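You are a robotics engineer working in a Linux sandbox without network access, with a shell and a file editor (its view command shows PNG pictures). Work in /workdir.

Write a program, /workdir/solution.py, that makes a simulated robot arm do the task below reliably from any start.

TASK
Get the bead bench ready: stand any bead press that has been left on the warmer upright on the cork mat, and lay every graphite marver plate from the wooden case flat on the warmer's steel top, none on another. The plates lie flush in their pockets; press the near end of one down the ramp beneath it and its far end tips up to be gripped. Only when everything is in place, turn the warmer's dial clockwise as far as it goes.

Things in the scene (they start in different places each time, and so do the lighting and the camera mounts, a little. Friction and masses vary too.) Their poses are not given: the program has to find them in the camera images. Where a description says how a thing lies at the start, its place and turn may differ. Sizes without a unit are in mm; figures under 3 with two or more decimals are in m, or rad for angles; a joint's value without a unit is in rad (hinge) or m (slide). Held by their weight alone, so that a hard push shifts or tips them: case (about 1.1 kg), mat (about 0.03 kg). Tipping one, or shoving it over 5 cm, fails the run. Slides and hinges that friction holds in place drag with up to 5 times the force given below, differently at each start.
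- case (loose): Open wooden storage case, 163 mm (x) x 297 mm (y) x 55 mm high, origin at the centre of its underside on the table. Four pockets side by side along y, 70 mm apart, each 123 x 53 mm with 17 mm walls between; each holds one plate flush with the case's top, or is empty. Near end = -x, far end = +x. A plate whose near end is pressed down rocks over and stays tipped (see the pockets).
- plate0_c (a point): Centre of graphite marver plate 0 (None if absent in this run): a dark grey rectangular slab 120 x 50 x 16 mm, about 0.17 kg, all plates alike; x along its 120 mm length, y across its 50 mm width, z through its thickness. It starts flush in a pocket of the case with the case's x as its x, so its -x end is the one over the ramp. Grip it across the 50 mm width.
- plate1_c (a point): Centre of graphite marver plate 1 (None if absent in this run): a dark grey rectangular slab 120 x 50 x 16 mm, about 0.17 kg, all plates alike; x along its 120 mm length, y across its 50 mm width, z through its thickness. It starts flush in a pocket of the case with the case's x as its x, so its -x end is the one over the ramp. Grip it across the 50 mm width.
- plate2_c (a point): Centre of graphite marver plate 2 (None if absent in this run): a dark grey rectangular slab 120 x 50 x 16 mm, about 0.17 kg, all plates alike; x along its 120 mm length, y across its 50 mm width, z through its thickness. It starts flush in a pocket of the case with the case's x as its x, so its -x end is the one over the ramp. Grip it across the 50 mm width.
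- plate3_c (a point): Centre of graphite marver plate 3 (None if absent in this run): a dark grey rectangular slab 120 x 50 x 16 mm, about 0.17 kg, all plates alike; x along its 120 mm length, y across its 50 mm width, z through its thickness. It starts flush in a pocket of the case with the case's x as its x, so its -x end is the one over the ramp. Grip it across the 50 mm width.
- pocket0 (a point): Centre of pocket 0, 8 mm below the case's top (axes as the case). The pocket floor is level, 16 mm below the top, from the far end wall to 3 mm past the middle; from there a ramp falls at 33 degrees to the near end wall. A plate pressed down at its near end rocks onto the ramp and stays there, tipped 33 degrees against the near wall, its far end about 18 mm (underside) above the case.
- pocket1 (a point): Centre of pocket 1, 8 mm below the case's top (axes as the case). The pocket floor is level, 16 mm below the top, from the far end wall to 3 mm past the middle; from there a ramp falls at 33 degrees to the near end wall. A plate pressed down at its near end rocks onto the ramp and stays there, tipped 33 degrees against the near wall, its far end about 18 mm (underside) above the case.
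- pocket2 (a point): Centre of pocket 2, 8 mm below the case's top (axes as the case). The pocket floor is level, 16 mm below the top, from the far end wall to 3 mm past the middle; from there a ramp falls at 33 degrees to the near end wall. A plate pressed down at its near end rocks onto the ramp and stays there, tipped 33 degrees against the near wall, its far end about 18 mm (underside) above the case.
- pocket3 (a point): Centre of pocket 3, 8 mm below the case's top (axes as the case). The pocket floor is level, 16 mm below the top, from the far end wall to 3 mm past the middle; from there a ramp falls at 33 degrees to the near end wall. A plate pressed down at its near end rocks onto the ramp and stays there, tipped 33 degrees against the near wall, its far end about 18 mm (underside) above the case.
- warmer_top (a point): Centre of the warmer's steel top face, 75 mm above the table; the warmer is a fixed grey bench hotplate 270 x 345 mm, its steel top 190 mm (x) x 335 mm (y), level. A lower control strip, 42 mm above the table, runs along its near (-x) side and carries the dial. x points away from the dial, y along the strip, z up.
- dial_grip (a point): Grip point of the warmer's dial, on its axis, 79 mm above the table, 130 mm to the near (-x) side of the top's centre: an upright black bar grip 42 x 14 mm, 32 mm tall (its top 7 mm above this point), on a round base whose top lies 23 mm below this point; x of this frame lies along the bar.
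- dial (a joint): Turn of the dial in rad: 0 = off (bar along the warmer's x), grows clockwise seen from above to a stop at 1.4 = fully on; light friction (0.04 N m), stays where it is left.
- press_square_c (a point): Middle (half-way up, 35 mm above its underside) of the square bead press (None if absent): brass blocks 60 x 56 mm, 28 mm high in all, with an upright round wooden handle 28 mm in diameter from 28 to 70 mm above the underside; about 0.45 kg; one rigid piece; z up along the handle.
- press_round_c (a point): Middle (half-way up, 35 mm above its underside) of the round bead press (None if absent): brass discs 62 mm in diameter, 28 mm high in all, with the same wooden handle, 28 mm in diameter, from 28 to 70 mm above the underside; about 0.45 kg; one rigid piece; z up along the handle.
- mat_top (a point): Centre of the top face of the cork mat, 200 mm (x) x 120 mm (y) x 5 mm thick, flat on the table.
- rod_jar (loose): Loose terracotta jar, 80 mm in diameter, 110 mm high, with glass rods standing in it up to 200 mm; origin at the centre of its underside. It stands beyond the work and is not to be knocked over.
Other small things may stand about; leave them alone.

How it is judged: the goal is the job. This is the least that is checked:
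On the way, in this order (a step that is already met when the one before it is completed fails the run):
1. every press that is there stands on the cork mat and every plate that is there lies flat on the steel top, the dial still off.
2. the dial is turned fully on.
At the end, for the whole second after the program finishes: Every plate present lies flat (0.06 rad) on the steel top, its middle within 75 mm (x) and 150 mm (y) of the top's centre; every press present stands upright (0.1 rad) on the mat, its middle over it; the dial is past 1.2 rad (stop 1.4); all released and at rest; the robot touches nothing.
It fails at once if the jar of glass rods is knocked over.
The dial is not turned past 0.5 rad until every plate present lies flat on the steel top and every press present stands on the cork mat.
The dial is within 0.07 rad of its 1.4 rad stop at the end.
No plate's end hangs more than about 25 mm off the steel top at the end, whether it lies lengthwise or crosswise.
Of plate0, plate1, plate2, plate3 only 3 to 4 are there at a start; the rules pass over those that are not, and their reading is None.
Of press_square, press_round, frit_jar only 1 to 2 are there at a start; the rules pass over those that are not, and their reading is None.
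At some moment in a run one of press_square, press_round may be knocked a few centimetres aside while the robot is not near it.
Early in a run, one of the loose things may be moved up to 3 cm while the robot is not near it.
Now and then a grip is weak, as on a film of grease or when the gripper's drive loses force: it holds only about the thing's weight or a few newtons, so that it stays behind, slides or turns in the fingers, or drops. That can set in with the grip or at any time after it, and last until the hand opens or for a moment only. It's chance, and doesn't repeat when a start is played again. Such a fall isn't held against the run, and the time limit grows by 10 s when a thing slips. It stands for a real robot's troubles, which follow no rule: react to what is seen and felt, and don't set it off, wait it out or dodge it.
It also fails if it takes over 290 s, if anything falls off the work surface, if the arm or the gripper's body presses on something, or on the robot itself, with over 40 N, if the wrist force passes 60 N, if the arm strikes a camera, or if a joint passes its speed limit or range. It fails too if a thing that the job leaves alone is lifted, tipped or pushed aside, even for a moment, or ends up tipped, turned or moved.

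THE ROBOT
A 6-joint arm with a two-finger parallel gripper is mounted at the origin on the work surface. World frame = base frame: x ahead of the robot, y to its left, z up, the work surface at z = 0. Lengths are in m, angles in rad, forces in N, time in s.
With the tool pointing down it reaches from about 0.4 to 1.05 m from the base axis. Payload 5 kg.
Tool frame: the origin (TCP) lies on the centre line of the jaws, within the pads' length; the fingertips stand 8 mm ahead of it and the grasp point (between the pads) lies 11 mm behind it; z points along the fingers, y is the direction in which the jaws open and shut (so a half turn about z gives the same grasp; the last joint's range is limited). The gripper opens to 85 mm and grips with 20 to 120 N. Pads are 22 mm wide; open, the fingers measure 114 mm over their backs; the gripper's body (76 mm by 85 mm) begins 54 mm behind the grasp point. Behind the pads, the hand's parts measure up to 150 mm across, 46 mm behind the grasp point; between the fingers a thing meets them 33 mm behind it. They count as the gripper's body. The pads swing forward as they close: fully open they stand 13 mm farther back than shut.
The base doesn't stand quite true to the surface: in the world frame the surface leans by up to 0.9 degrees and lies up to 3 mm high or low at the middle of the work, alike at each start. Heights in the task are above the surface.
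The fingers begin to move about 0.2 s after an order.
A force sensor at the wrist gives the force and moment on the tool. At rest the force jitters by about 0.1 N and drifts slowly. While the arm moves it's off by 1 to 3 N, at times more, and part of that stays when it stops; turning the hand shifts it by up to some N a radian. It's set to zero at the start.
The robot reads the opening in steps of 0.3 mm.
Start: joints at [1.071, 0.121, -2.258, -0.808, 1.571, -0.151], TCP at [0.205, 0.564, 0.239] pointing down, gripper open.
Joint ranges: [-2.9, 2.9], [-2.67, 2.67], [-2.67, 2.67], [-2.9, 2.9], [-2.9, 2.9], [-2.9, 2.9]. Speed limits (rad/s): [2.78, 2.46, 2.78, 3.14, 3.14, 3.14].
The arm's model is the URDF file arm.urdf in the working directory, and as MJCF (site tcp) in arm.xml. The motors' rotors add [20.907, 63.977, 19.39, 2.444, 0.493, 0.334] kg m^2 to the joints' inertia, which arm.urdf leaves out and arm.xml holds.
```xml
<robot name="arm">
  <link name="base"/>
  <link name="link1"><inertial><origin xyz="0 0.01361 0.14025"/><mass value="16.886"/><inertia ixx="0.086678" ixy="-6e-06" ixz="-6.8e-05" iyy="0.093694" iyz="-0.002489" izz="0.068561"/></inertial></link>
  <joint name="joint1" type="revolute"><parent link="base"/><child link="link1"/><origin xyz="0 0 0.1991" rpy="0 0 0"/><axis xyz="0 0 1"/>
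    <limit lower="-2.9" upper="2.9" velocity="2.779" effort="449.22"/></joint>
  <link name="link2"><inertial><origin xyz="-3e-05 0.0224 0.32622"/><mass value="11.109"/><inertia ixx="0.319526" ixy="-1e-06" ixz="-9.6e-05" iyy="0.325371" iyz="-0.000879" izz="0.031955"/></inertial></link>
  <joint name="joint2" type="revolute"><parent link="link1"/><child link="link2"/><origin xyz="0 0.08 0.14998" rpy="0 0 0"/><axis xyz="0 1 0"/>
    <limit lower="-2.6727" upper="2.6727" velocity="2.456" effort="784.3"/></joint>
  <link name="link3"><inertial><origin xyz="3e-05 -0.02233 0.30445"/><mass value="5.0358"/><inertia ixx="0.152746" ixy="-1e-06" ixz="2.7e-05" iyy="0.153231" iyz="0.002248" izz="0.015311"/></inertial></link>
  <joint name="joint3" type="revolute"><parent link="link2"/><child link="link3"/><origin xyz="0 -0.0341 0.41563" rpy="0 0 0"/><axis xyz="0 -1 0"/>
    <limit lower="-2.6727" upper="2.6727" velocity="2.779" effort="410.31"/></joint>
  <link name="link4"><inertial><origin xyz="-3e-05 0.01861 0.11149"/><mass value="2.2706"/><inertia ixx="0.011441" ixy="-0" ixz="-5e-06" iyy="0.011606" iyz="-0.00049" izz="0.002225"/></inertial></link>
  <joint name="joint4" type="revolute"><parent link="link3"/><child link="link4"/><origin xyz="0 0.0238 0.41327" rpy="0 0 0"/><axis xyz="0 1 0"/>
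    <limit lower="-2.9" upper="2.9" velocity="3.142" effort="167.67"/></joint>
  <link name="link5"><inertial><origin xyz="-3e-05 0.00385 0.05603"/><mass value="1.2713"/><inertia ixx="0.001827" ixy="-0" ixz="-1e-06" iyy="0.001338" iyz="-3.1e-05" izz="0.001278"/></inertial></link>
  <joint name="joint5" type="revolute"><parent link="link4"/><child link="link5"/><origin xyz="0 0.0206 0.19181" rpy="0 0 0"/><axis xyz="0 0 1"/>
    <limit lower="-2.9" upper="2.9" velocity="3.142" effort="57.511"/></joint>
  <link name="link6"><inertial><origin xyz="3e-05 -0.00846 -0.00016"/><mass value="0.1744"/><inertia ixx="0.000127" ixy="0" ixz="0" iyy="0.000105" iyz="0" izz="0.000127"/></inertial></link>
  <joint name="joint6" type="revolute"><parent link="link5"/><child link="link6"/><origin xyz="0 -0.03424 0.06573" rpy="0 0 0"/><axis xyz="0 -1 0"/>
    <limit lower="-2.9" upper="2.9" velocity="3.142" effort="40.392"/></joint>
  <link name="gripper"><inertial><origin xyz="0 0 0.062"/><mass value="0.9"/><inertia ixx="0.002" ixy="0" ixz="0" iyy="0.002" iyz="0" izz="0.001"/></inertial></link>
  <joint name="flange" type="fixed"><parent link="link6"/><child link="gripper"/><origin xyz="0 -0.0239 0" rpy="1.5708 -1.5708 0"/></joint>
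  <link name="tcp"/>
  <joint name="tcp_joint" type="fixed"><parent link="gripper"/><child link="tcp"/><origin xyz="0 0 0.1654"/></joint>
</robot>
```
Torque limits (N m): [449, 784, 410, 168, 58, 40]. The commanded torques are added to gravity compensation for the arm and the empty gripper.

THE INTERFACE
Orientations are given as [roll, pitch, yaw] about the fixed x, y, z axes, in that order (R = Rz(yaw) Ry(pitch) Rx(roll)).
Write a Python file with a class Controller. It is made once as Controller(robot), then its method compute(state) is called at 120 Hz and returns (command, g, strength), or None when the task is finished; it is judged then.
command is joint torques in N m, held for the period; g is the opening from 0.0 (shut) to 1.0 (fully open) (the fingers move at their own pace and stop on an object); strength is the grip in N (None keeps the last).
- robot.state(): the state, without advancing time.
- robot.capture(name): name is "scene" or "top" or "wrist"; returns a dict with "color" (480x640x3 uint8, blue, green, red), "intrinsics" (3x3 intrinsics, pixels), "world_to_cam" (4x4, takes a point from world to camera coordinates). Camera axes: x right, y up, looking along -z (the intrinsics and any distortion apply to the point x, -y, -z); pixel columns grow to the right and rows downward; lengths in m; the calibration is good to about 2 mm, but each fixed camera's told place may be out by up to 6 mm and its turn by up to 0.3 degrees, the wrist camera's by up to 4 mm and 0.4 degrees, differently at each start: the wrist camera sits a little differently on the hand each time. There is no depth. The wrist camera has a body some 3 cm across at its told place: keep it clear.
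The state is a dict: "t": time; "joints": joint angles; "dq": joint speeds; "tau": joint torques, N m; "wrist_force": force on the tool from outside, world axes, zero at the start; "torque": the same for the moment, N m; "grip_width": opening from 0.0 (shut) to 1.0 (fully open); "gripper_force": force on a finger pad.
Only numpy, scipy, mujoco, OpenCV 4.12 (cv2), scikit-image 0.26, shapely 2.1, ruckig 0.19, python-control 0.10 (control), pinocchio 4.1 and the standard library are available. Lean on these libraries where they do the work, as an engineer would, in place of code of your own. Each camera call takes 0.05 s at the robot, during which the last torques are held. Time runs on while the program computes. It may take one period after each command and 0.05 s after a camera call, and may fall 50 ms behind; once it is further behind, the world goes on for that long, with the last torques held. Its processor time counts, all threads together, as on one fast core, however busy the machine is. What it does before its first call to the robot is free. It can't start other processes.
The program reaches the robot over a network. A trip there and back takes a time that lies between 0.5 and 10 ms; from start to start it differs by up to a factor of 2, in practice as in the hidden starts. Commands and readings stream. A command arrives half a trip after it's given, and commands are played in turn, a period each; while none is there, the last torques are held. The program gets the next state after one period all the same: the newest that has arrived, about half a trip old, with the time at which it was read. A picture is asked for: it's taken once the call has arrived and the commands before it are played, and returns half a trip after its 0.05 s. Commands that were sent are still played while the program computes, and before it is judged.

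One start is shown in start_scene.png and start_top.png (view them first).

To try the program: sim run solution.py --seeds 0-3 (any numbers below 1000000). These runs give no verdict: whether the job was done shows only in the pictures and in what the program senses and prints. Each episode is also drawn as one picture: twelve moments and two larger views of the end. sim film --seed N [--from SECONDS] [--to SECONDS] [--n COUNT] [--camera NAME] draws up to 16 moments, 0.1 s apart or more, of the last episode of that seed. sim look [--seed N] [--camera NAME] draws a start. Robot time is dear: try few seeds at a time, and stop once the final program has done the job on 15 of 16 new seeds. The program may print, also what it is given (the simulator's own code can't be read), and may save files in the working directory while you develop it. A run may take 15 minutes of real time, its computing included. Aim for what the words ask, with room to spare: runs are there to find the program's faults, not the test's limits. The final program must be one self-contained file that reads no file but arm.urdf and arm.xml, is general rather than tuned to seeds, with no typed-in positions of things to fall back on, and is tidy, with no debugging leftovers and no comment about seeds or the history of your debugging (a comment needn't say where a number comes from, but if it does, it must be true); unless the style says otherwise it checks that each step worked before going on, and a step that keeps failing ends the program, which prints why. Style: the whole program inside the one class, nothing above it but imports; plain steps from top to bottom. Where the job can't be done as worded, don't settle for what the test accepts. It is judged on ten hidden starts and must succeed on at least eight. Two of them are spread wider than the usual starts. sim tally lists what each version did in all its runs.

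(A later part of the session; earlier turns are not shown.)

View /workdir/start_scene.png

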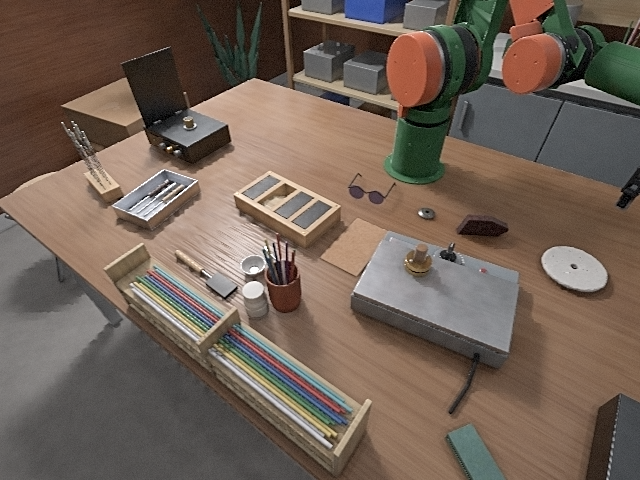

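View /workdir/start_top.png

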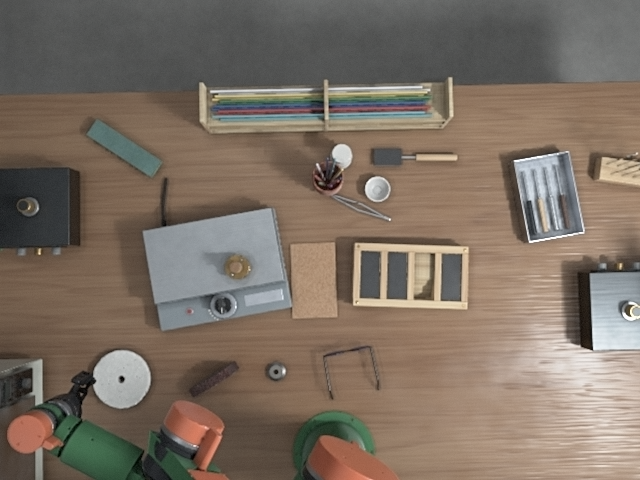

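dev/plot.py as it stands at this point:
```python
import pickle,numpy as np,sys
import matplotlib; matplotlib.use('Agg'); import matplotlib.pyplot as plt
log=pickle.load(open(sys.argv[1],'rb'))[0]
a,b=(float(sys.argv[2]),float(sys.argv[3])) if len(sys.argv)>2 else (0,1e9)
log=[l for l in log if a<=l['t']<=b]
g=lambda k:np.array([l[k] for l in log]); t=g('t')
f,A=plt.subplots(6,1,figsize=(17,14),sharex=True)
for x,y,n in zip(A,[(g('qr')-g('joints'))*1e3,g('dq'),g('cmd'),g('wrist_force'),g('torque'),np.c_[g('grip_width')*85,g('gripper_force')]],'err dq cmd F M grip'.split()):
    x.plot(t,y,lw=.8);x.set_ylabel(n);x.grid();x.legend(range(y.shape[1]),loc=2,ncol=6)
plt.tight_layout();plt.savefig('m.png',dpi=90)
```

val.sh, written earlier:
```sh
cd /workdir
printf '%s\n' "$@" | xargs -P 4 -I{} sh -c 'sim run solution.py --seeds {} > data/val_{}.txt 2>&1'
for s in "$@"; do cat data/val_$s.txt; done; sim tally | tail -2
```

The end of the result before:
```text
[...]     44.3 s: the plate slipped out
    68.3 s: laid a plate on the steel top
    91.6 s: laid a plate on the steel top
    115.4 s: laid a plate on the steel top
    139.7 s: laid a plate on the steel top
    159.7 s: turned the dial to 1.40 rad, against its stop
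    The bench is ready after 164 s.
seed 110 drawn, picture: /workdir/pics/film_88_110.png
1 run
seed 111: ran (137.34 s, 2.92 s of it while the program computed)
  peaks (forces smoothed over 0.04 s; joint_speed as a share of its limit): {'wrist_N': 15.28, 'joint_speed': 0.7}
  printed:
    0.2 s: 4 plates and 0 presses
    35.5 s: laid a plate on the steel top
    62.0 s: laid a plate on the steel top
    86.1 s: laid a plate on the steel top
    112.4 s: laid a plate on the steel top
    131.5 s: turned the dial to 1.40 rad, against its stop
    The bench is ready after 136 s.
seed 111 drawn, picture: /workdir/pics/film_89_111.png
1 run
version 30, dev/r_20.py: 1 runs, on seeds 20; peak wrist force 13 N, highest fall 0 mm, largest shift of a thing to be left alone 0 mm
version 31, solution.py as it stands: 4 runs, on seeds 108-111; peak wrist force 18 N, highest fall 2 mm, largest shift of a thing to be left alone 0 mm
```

```bash
cd /workdir && cat > dev/ends.py <<'EOF'
import sys,glob,cv2,numpy as np,os
T=[]
for s in sys.argv[1:]:
    im=cv2.imread(max(glob.glob(f'pics/film_*_{s}.png'),key=os.path.getmtime))
    top=cv2.resize(im[790:1030,690:1110],None,fx=2,fy=2,interpolation=cv2.INTER_CUBIC)
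    side=np.vstack([cv2.resize(im[40:180,50:270],(377,240)),cv2.resize(im[490:630,950:1170],(377,240))])
    t=np.hstack([side,top]); cv2.putText(t,s,(390,30),0,1,(0,255,255),2); T.append(t)
T+=[T[0]*0]*(len(T)%2)
cv2.imwrite('ends.png',cv2.resize(np.vstack([np.hstack(T[i:i+2]) for i in range(0,len(T),2)]),None,fx=.82,fy=.82,interpolation=cv2.INTER_AREA))
EOF
python dev/ends.py 108 109 110 111; python dev/plot.py data/run_106.pkl 118 125
```

View /workdir/ends.png

View /workdir/m.png

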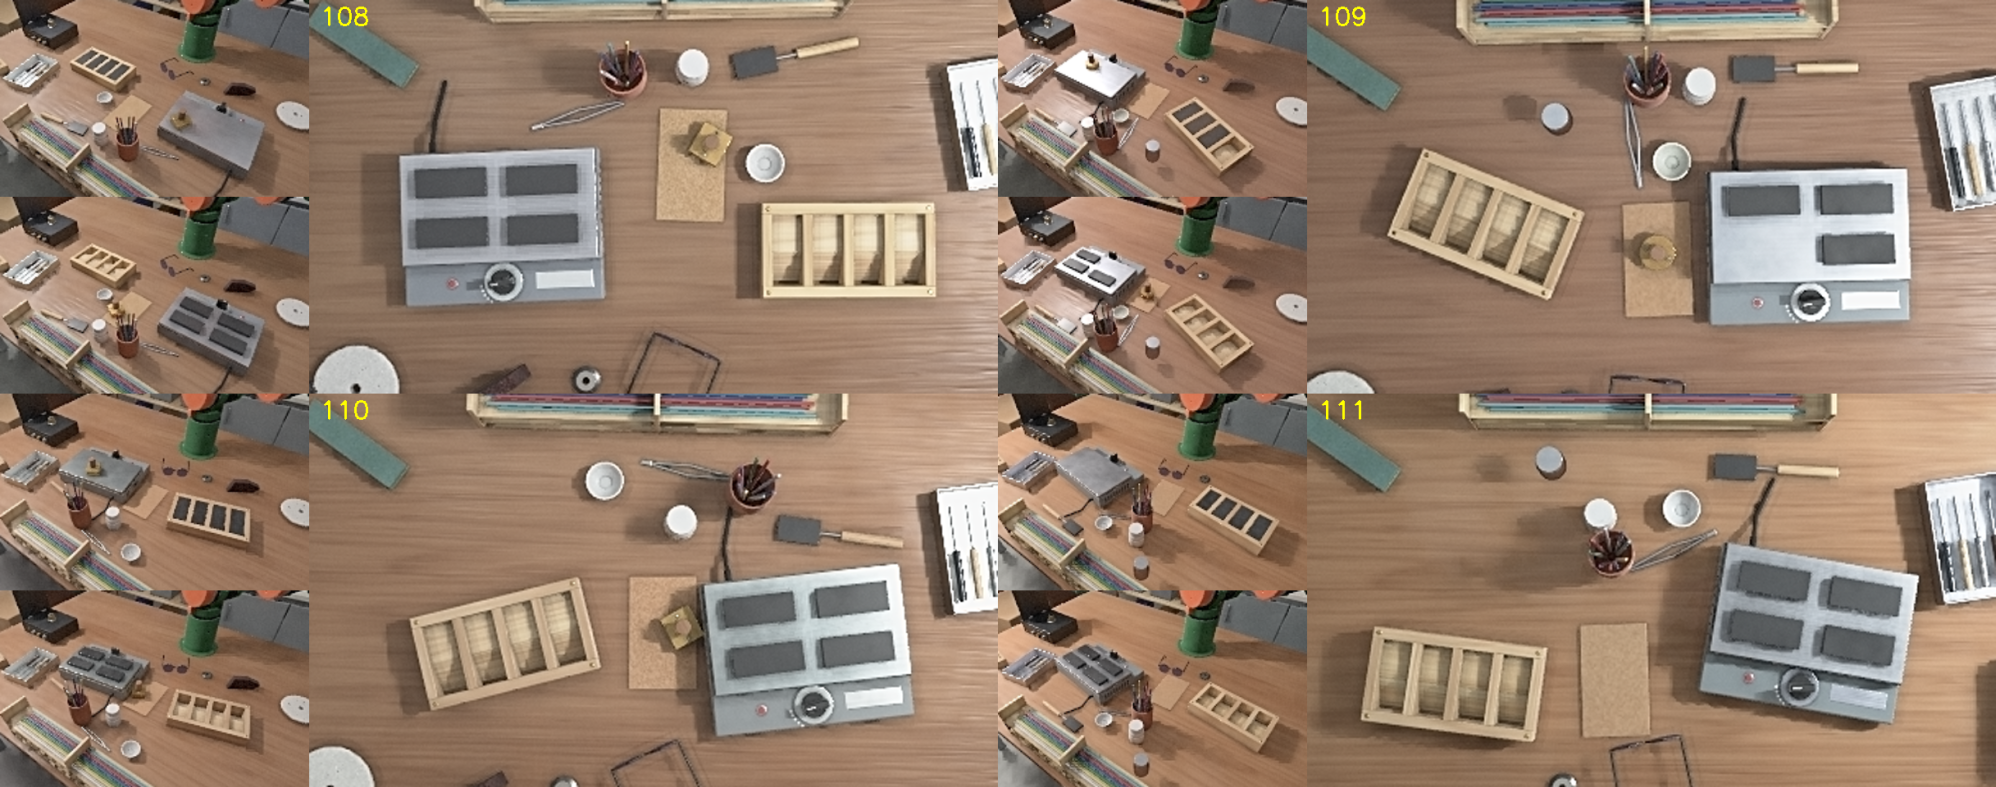

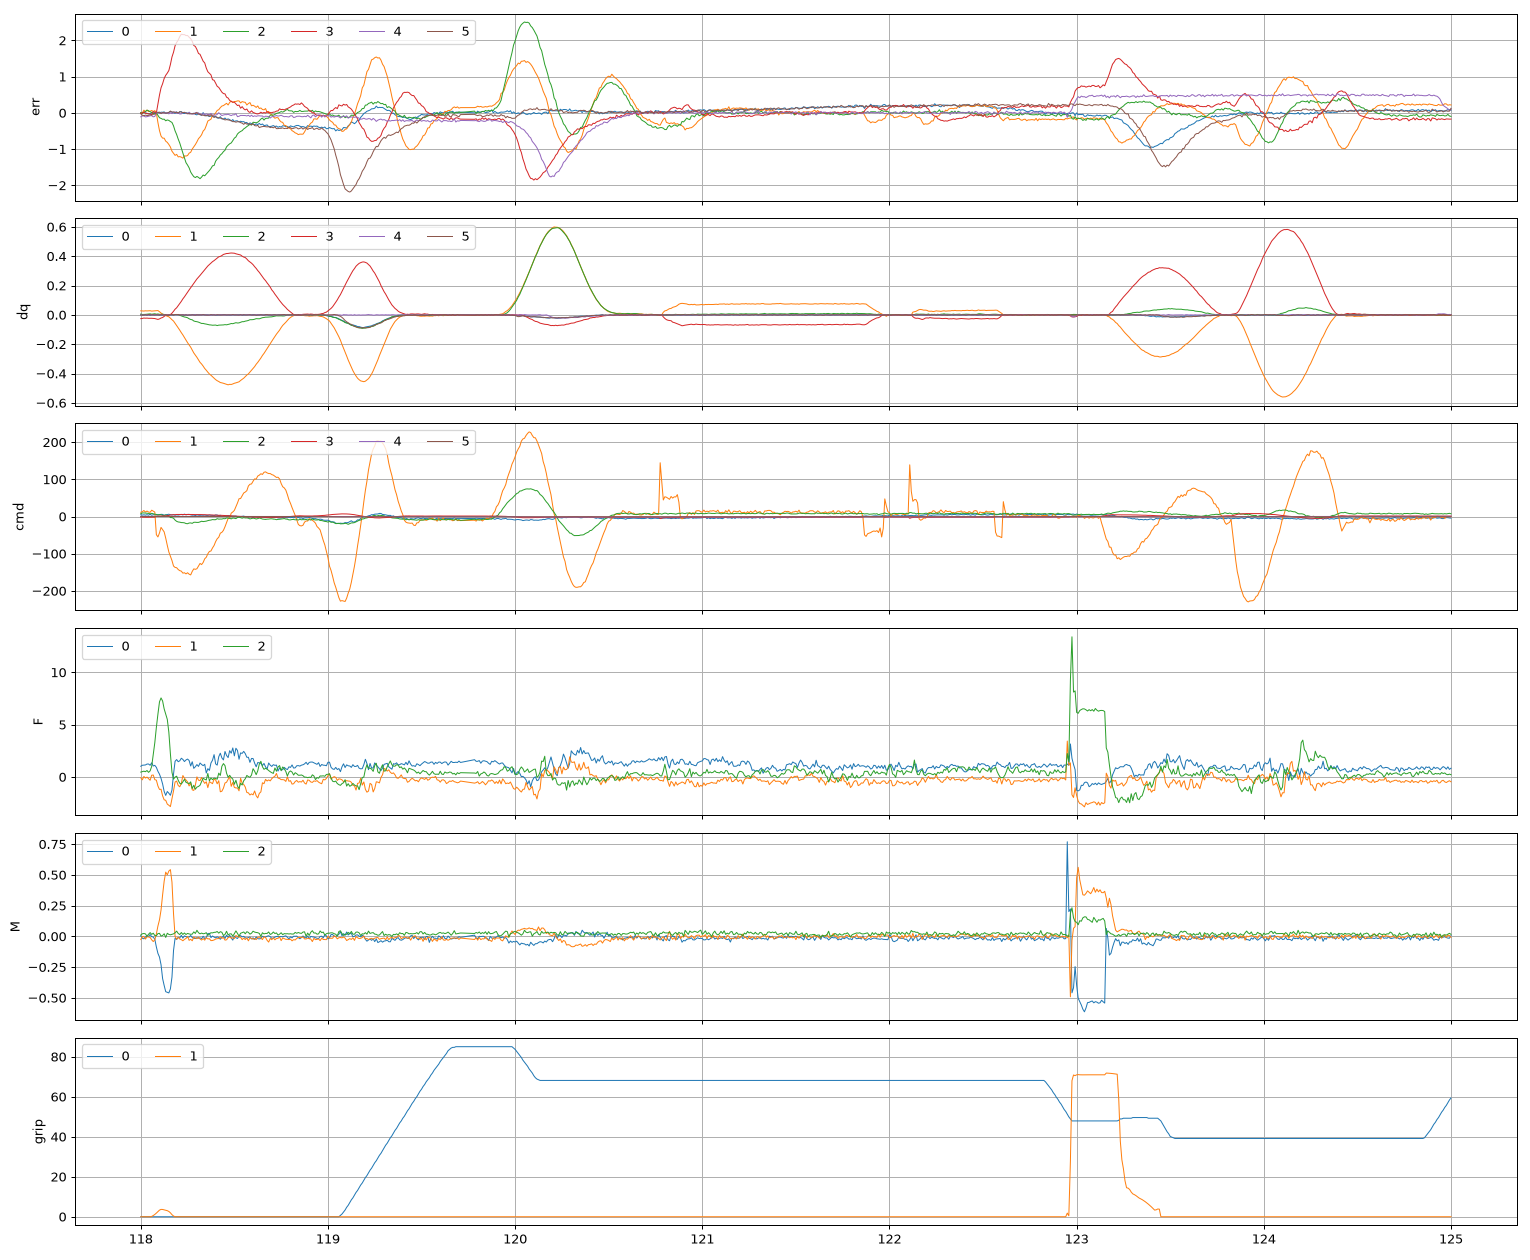

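```bash
cd /workdir && bash dev/val.sh 112 113 114 115 | grep -v "drawn\|^1 run\|printed"; python dev/ends.py $(for s in 112 113 114 115; do grep -q drawn data/val_$s.txt && echo $s; done)
```

View /workdir/ends.png

```text
seed 112: ran (178.35 s, 3.51 s of it while the program computed)
  peaks (forces smoothed over 0.04 s; joint_speed as a share of its limit): {'wrist_N': 27.16, 'joint_speed': 0.7}
    0.2 s: 4 plates and 1 presses
    27.9 s: stood a press on the mat
    51.9 s: laid a plate on the steel top
    69.7 s: stood a press on the mat
    85.9 s: the plate slipped out
    103.7 s: laid a plate on the steel top
    128.1 s: laid a plate on the steel top
    153.5 s: laid a plate on the steel top
    172.4 s: turned the dial to 1.40 rad, against its stop
    The bench is ready after 177 s.
seed 113: ran (143.09 s, 3.14 s of it while the program computed)
  peaks (forces smoothed over 0.04 s; joint_speed as a share of its limit): {'wrist_N': 14.87, 'joint_speed': 0.7}
    0.2 s: 4 plates and 1 presses
    26.2 s: stood a press on the mat
    52.8 s: laid a plate on the steel top
    77.0 s: laid a plate on the steel top
    102.1 s: laid a plate on the steel top
    124.5 s: laid a plate on the steel top
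    139.6 s: turned the dial to 1.40 rad, against its stop
    The bench is ready after 141 s.
seed 114: ran (150.11 s, 3.17 s of it while the program computed)
  peaks (forces smoothed over 0.04 s; joint_speed as a share of its limit): {'wrist_N': 19.09, 'joint_speed': 0.7}
    0.2 s: 3 plates and 2 presses
    28.9 s: stood a press on the mat
    47.9 s: stood a press on the mat
    73.0 s: laid a plate on the steel top
    99.1 s: laid a plate on the steel top
    124.1 s: laid a plate on the steel top
    144.2 s: turned the dial to 1.40 rad, against its stop
    The bench is ready after 148 s.
seed 115: ran (145.83 s, 3.25 s of it while the program computed)
  peaks (forces smoothed over 0.04 s; joint_speed as a share of its limit): {'wrist_N': 14.32, 'joint_speed': 0.7}
    0.2 s: 4 plates and 1 presses
    26.3 s: stood a press on the mat
    52.7 s: laid a plate on the steel top
    76.9 s: laid a plate on the steel top
    102.5 s: laid a plate on the steel top
    126.2 s: laid a plate on the steel top
    142.3 s: turned the dial to 1.40 rad, against its stop
    The bench is ready after 144 s.
version 30, dev/r_20.py: 1 runs, on seeds 20; peak wrist force 13 N, highest fall 0 mm, largest shift of a thing to be left alone 0 mm
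version 31, solution.py as it stands: 8 runs, on seeds 108-115; peak wrist force 27 N, highest fall 2 mm, largest shift of a thing to be left alone 0 mm
```

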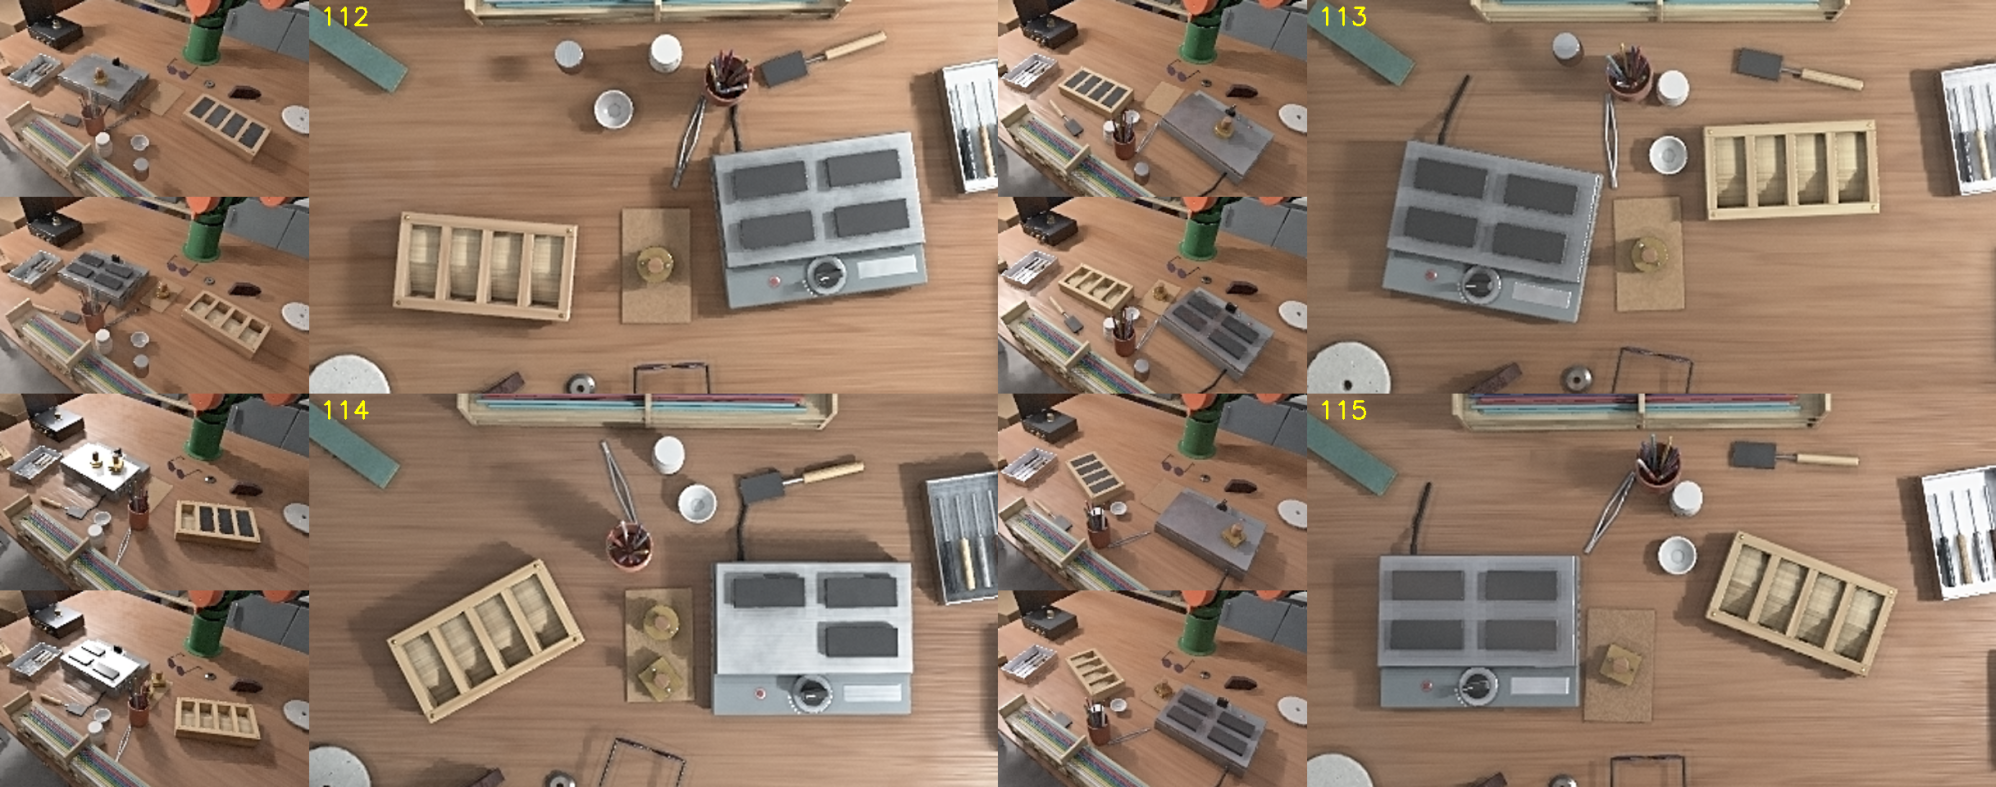

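```bash
cd /workdir && bash dev/val.sh 116 117 118 119 | grep -v "drawn\|^1 run\|printed"; python dev/ends.py $(for s in 116 117 118 119; do grep -q "drawn" data/val_$s.txt && echo $s; done)
```

View /workdir/ends.png

```text
seed 116: ran (168.21 s, 3.19 s of it while the program computed)
  peaks (forces smoothed over 0.04 s; joint_speed as a share of its limit): {'wrist_N': 21.36, 'joint_speed': 0.7}
    0.2 s: 4 plates and 1 presses
    28.7 s: stood a press on the mat
    52.2 s: laid a plate on the steel top
    77.2 s: laid a plate on the steel top
    93.4 s: stood a press on the mat
    117.6 s: laid a plate on the steel top
    143.3 s: laid a plate on the steel top
    162.2 s: turned the dial to 1.38 rad, against its stop
    The bench is ready after 167 s.
seed 117: ran (144.51 s, 2.98 s of it while the program computed)
  peaks (forces smoothed over 0.04 s; joint_speed as a share of its limit): {'wrist_N': 12.67, 'joint_speed': 0.7}
    0.2 s: 3 plates and 1 presses
    27.5 s: stood a press on the mat
    51.1 s: laid a plate on the steel top
    70.8 s: stood a press on the mat
    94.6 s: laid a plate on the steel top
    118.8 s: laid a plate on the steel top
    138.6 s: turned the dial to 1.40 rad, against its stop
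    The bench is ready after 143 s.
seed 118: ran (151.77 s, 3.44 s of it while the program computed)
  peaks (forces smoothed over 0.04 s; joint_speed as a share of its limit): {'wrist_N': 14.15, 'joint_speed': 0.7}
    0.2 s: 4 plates and 1 presses
    26.1 s: stood a press on the mat
    52.7 s: laid a plate on the steel top
    77.1 s: laid a plate on the steel top
    108.0 s: laid a plate on the steel top
    132.0 s: laid a plate on the steel top
    148.2 s: turned the dial to 1.40 rad, against its stop
    The bench is ready after 150 s.
seed 119: ran (161.17 s, 3.42 s of it while the program computed)
  peaks (forces smoothed over 0.04 s; joint_speed as a share of its limit): {'wrist_N': 11.74, 'joint_speed': 0.7}
    0.2 s: 4 plates and 1 presses
    26.3 s: stood a press on the mat
    53.3 s: laid a plate on the steel top
    68.8 s: stood a press on the mat
    94.2 s: laid a plate on the steel top
    119.7 s: laid a plate on the steel top
    142.4 s: laid a plate on the steel top
    157.6 s: turned the dial to 1.40 rad, against its stop
    The bench is ready after 160 s.
version 30, dev/r_20.py: 1 runs, on seeds 20; peak wrist force 13 N, highest fall 0 mm, largest shift of a thing to be left alone 0 mm
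version 31, solution.py as it stands: 12 runs, on seeds 108-119; peak wrist force 27 N, highest fall 2 mm, largest shift of a thing to be left alone 0 mm
```

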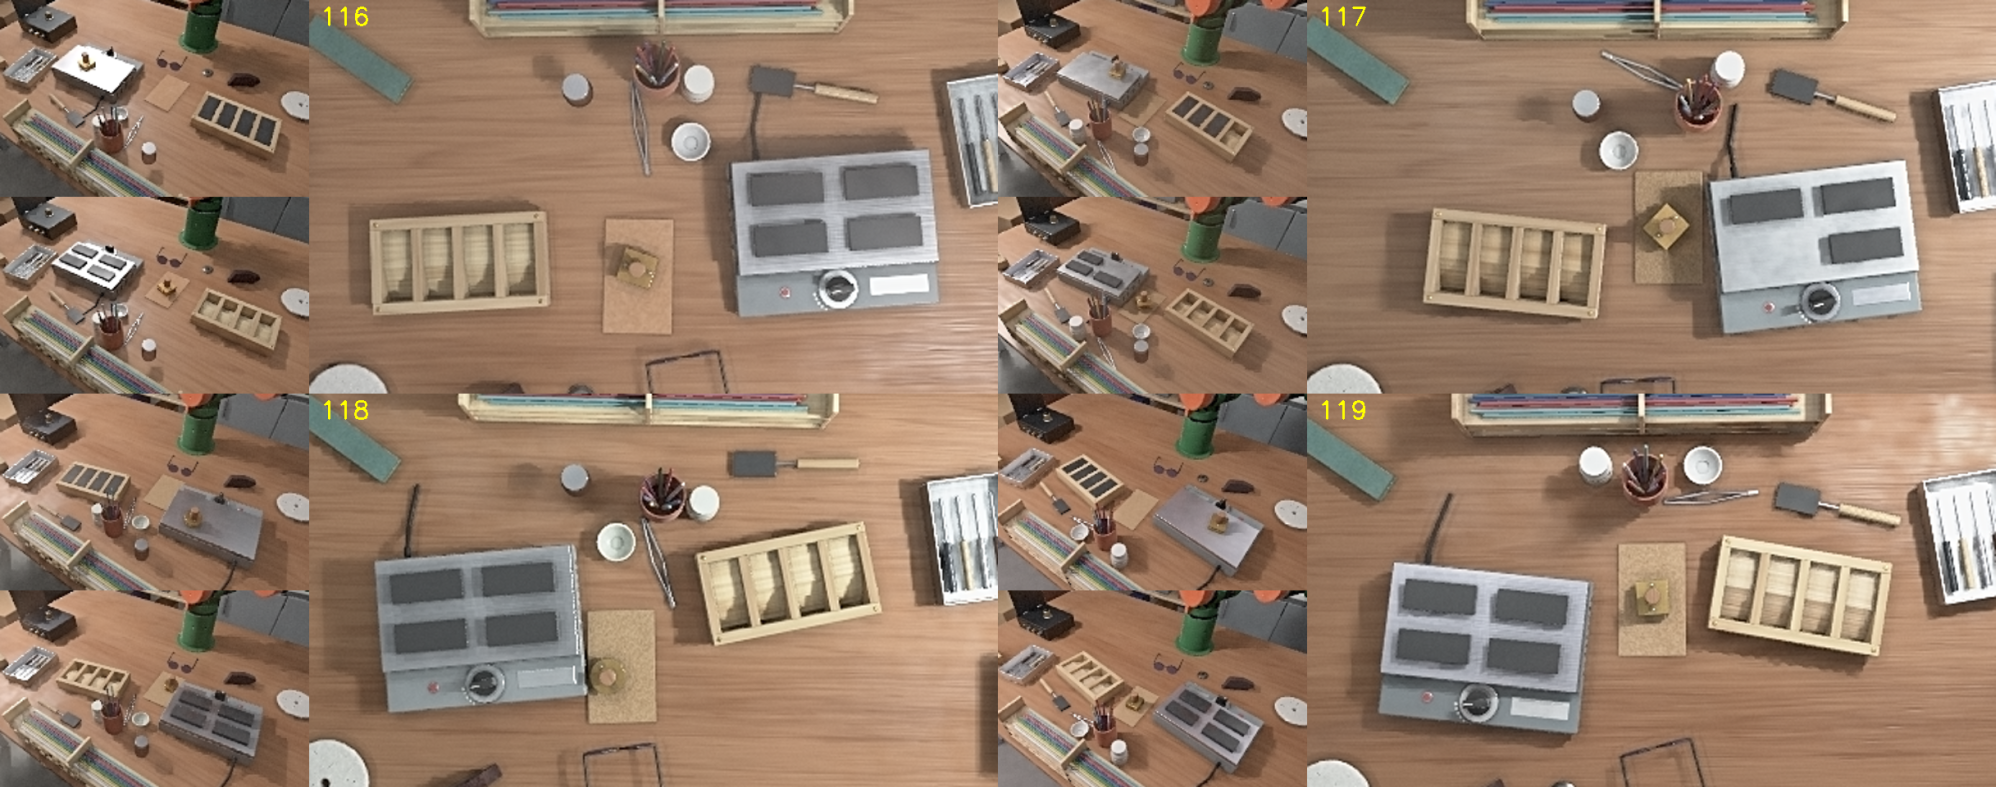

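```bash
cd /workdir && bash dev/val.sh 120 121 122 123 | grep -v "drawn\|^1 run\|printed"; python dev/ends.py $(for s in 120 121 122 123; do grep -q "drawn" data/val_$s.txt && echo $s; done)
```

View /workdir/ends.png

```text
seed 120: ran (134.92 s, 2.92 s of it while the program computed)
  peaks (forces smoothed over 0.04 s; joint_speed as a share of its limit): {'wrist_N': 11.66, 'joint_speed': 0.7}
    0.2 s: 3 plates and 1 presses
    27.8 s: stood a press on the mat
    54.2 s: laid a plate on the steel top
    70.4 s: the plate slipped out
    91.8 s: laid a plate on the steel top
    116.4 s: laid a plate on the steel top
    131.4 s: turned the dial to 1.40 rad, against its stop
    The bench is ready after 133 s.
seed 121: ran (185.22 s, 5.29 s of it while the program computed)
  peaks (forces smoothed over 0.04 s; joint_speed as a share of its limit): {'wrist_N': 26.59, 'joint_speed': 0.7}
    0.2 s: 3 plates and 2 presses
    22.6 s: the press slipped out
    43.7 s: stood a press on the mat
    97.2 s: laid a plate on the steel top
    123.0 s: laid a plate on the steel top
    147.7 s: laid a plate on the steel top
    152.4 s: a plate seems out of place; taking a closer look
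    159.8 s: the plate lies in its place after all
    179.2 s: turned the dial to 1.40 rad, against its stop
    The bench is ready after 184 s.
seed 122: ran (105.98 s, 2.51 s of it while the program computed)
  peaks (forces smoothed over 0.04 s; joint_speed as a share of its limit): {'wrist_N': 20.98, 'joint_speed': 0.7}
    0.2 s: 3 plates and 0 presses
    37.9 s: laid a plate on the steel top
    62.6 s: laid a plate on the steel top
    87.8 s: laid a plate on the steel top
    102.5 s: turned the dial to 1.40 rad, against its stop
    The bench is ready after 104 s.
seed 123: ran (143.1 s, 3.04 s of it while the program computed)
  peaks (forces smoothed over 0.04 s; joint_speed as a share of its limit): {'wrist_N': 13.51, 'joint_speed': 0.7}
    0.2 s: 3 plates and 1 presses
    28.6 s: stood a press on the mat
    52.0 s: laid a plate on the steel top
    69.6 s: stood a press on the mat
    92.4 s: laid a plate on the steel top
    117.2 s: laid a plate on the steel top
    137.2 s: turned the dial to 1.40 rad, against its stop
    The bench is ready after 141 s.
version 30, dev/r_20.py: 1 runs, on seeds 20; peak wrist force 13 N, highest fall 0 mm, largest shift of a thing to be left alone 0 mm
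version 31, solution.py as it stands: 16 runs, on seeds 108-123; peak wrist force 27 N, highest fall 2 mm, largest shift of a thing to be left alone 0 mm
```

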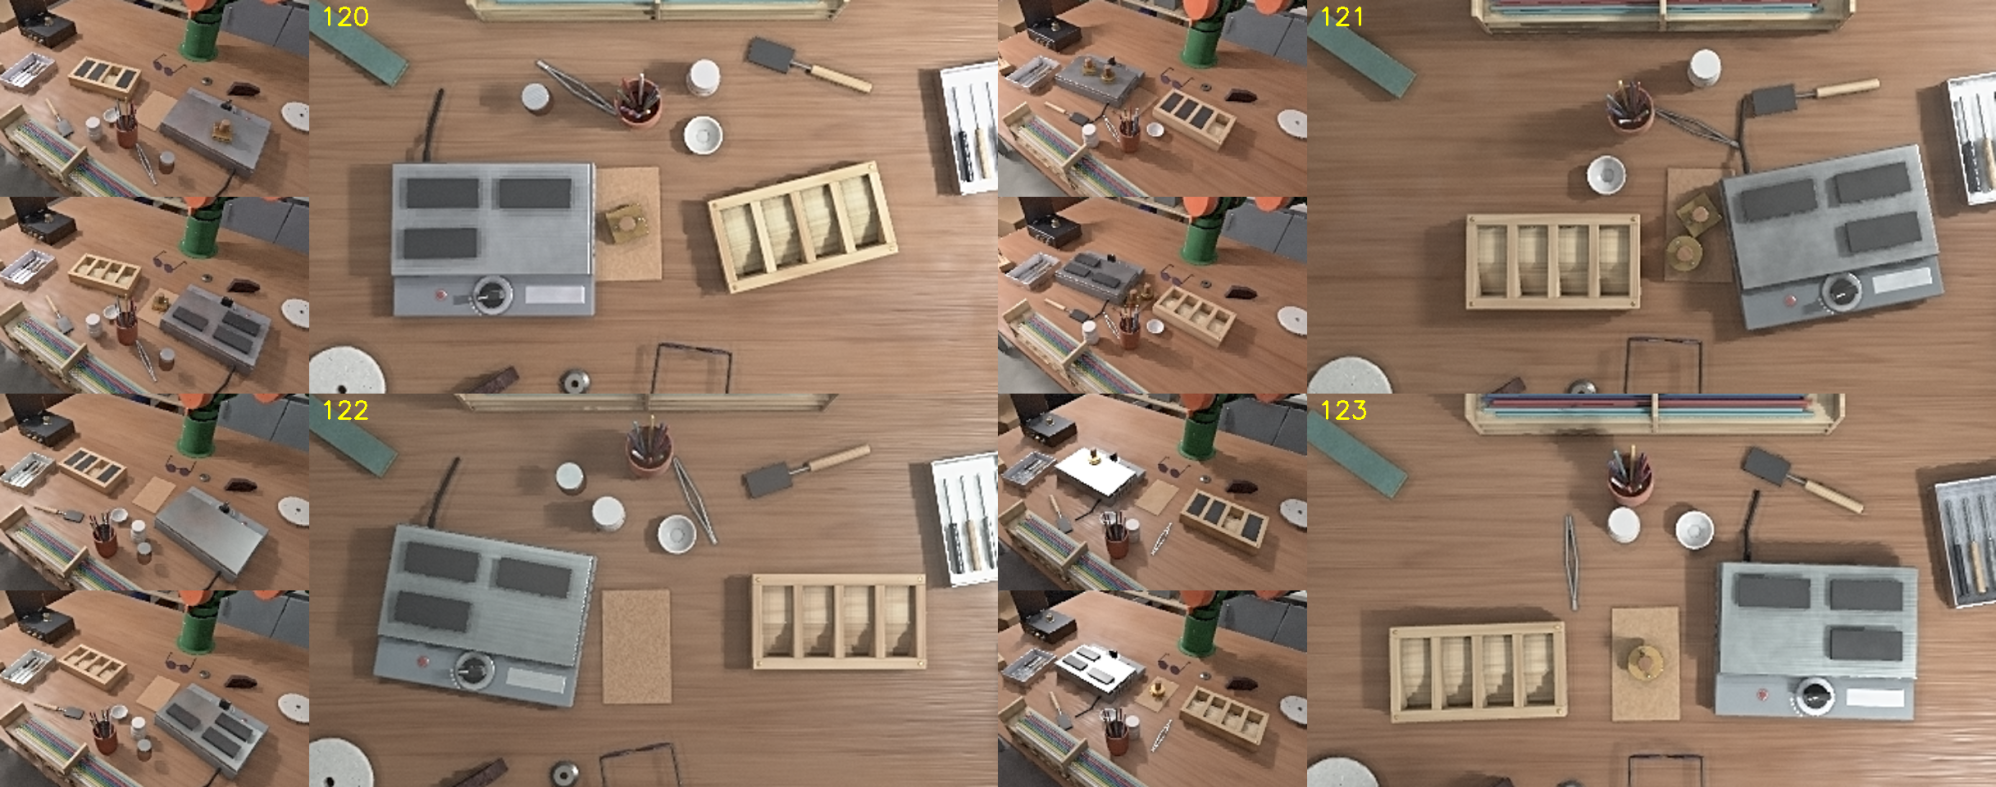

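```bash
cd /workdir && sim film --seed 121 --from 44 --to 80 --n 16; head -12 solution.py; grep -n -i "seed\|debug\|open(\|pickle" solution.py; wc -l solution.py; sim tally | tail -1
```

```text
picture: /workdir/pics/part_5_121.png
import itertools

import cv2
import mujoco
import numpy as np
from scipy.interpolate import BPoly, CubicSpline
from scipy.optimize import differential_evolution, least_squares
from scipy.spatial.transform import Rotation, Slerp


class Controller:
    """Gets the bead bench ready: presses to the mat, plates to the warmer, then the dial.
837:                                      tol=0.002, polish=False, vectorized=True, updating="deferred", seed=0)
1089 solution.py
version 31, solution.py as it stands: 16 runs, on seeds 108-123; peak wrist force 27 N, highest fall 2 mm, largest shift of a thing to be left alone 0 mm
```

View /workdir/pics/part_5_121.png

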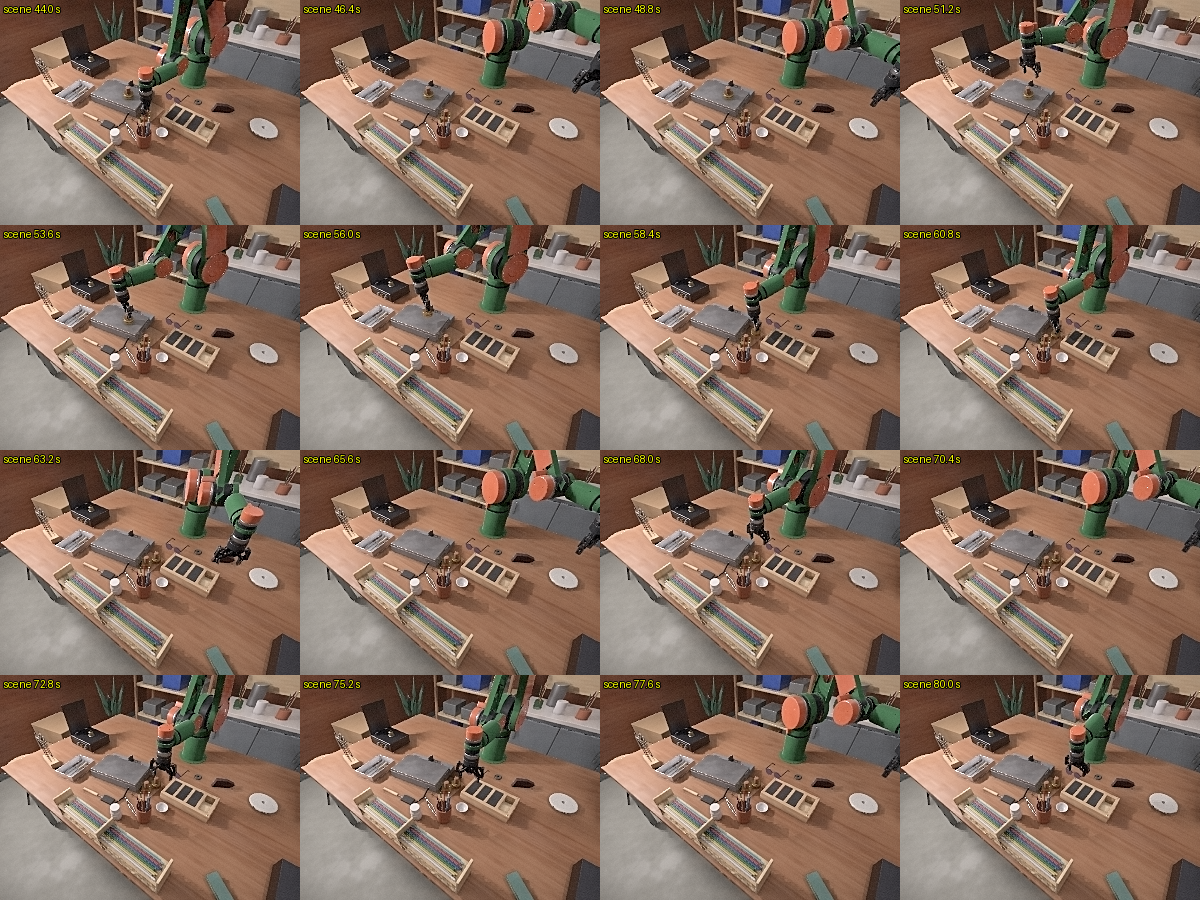

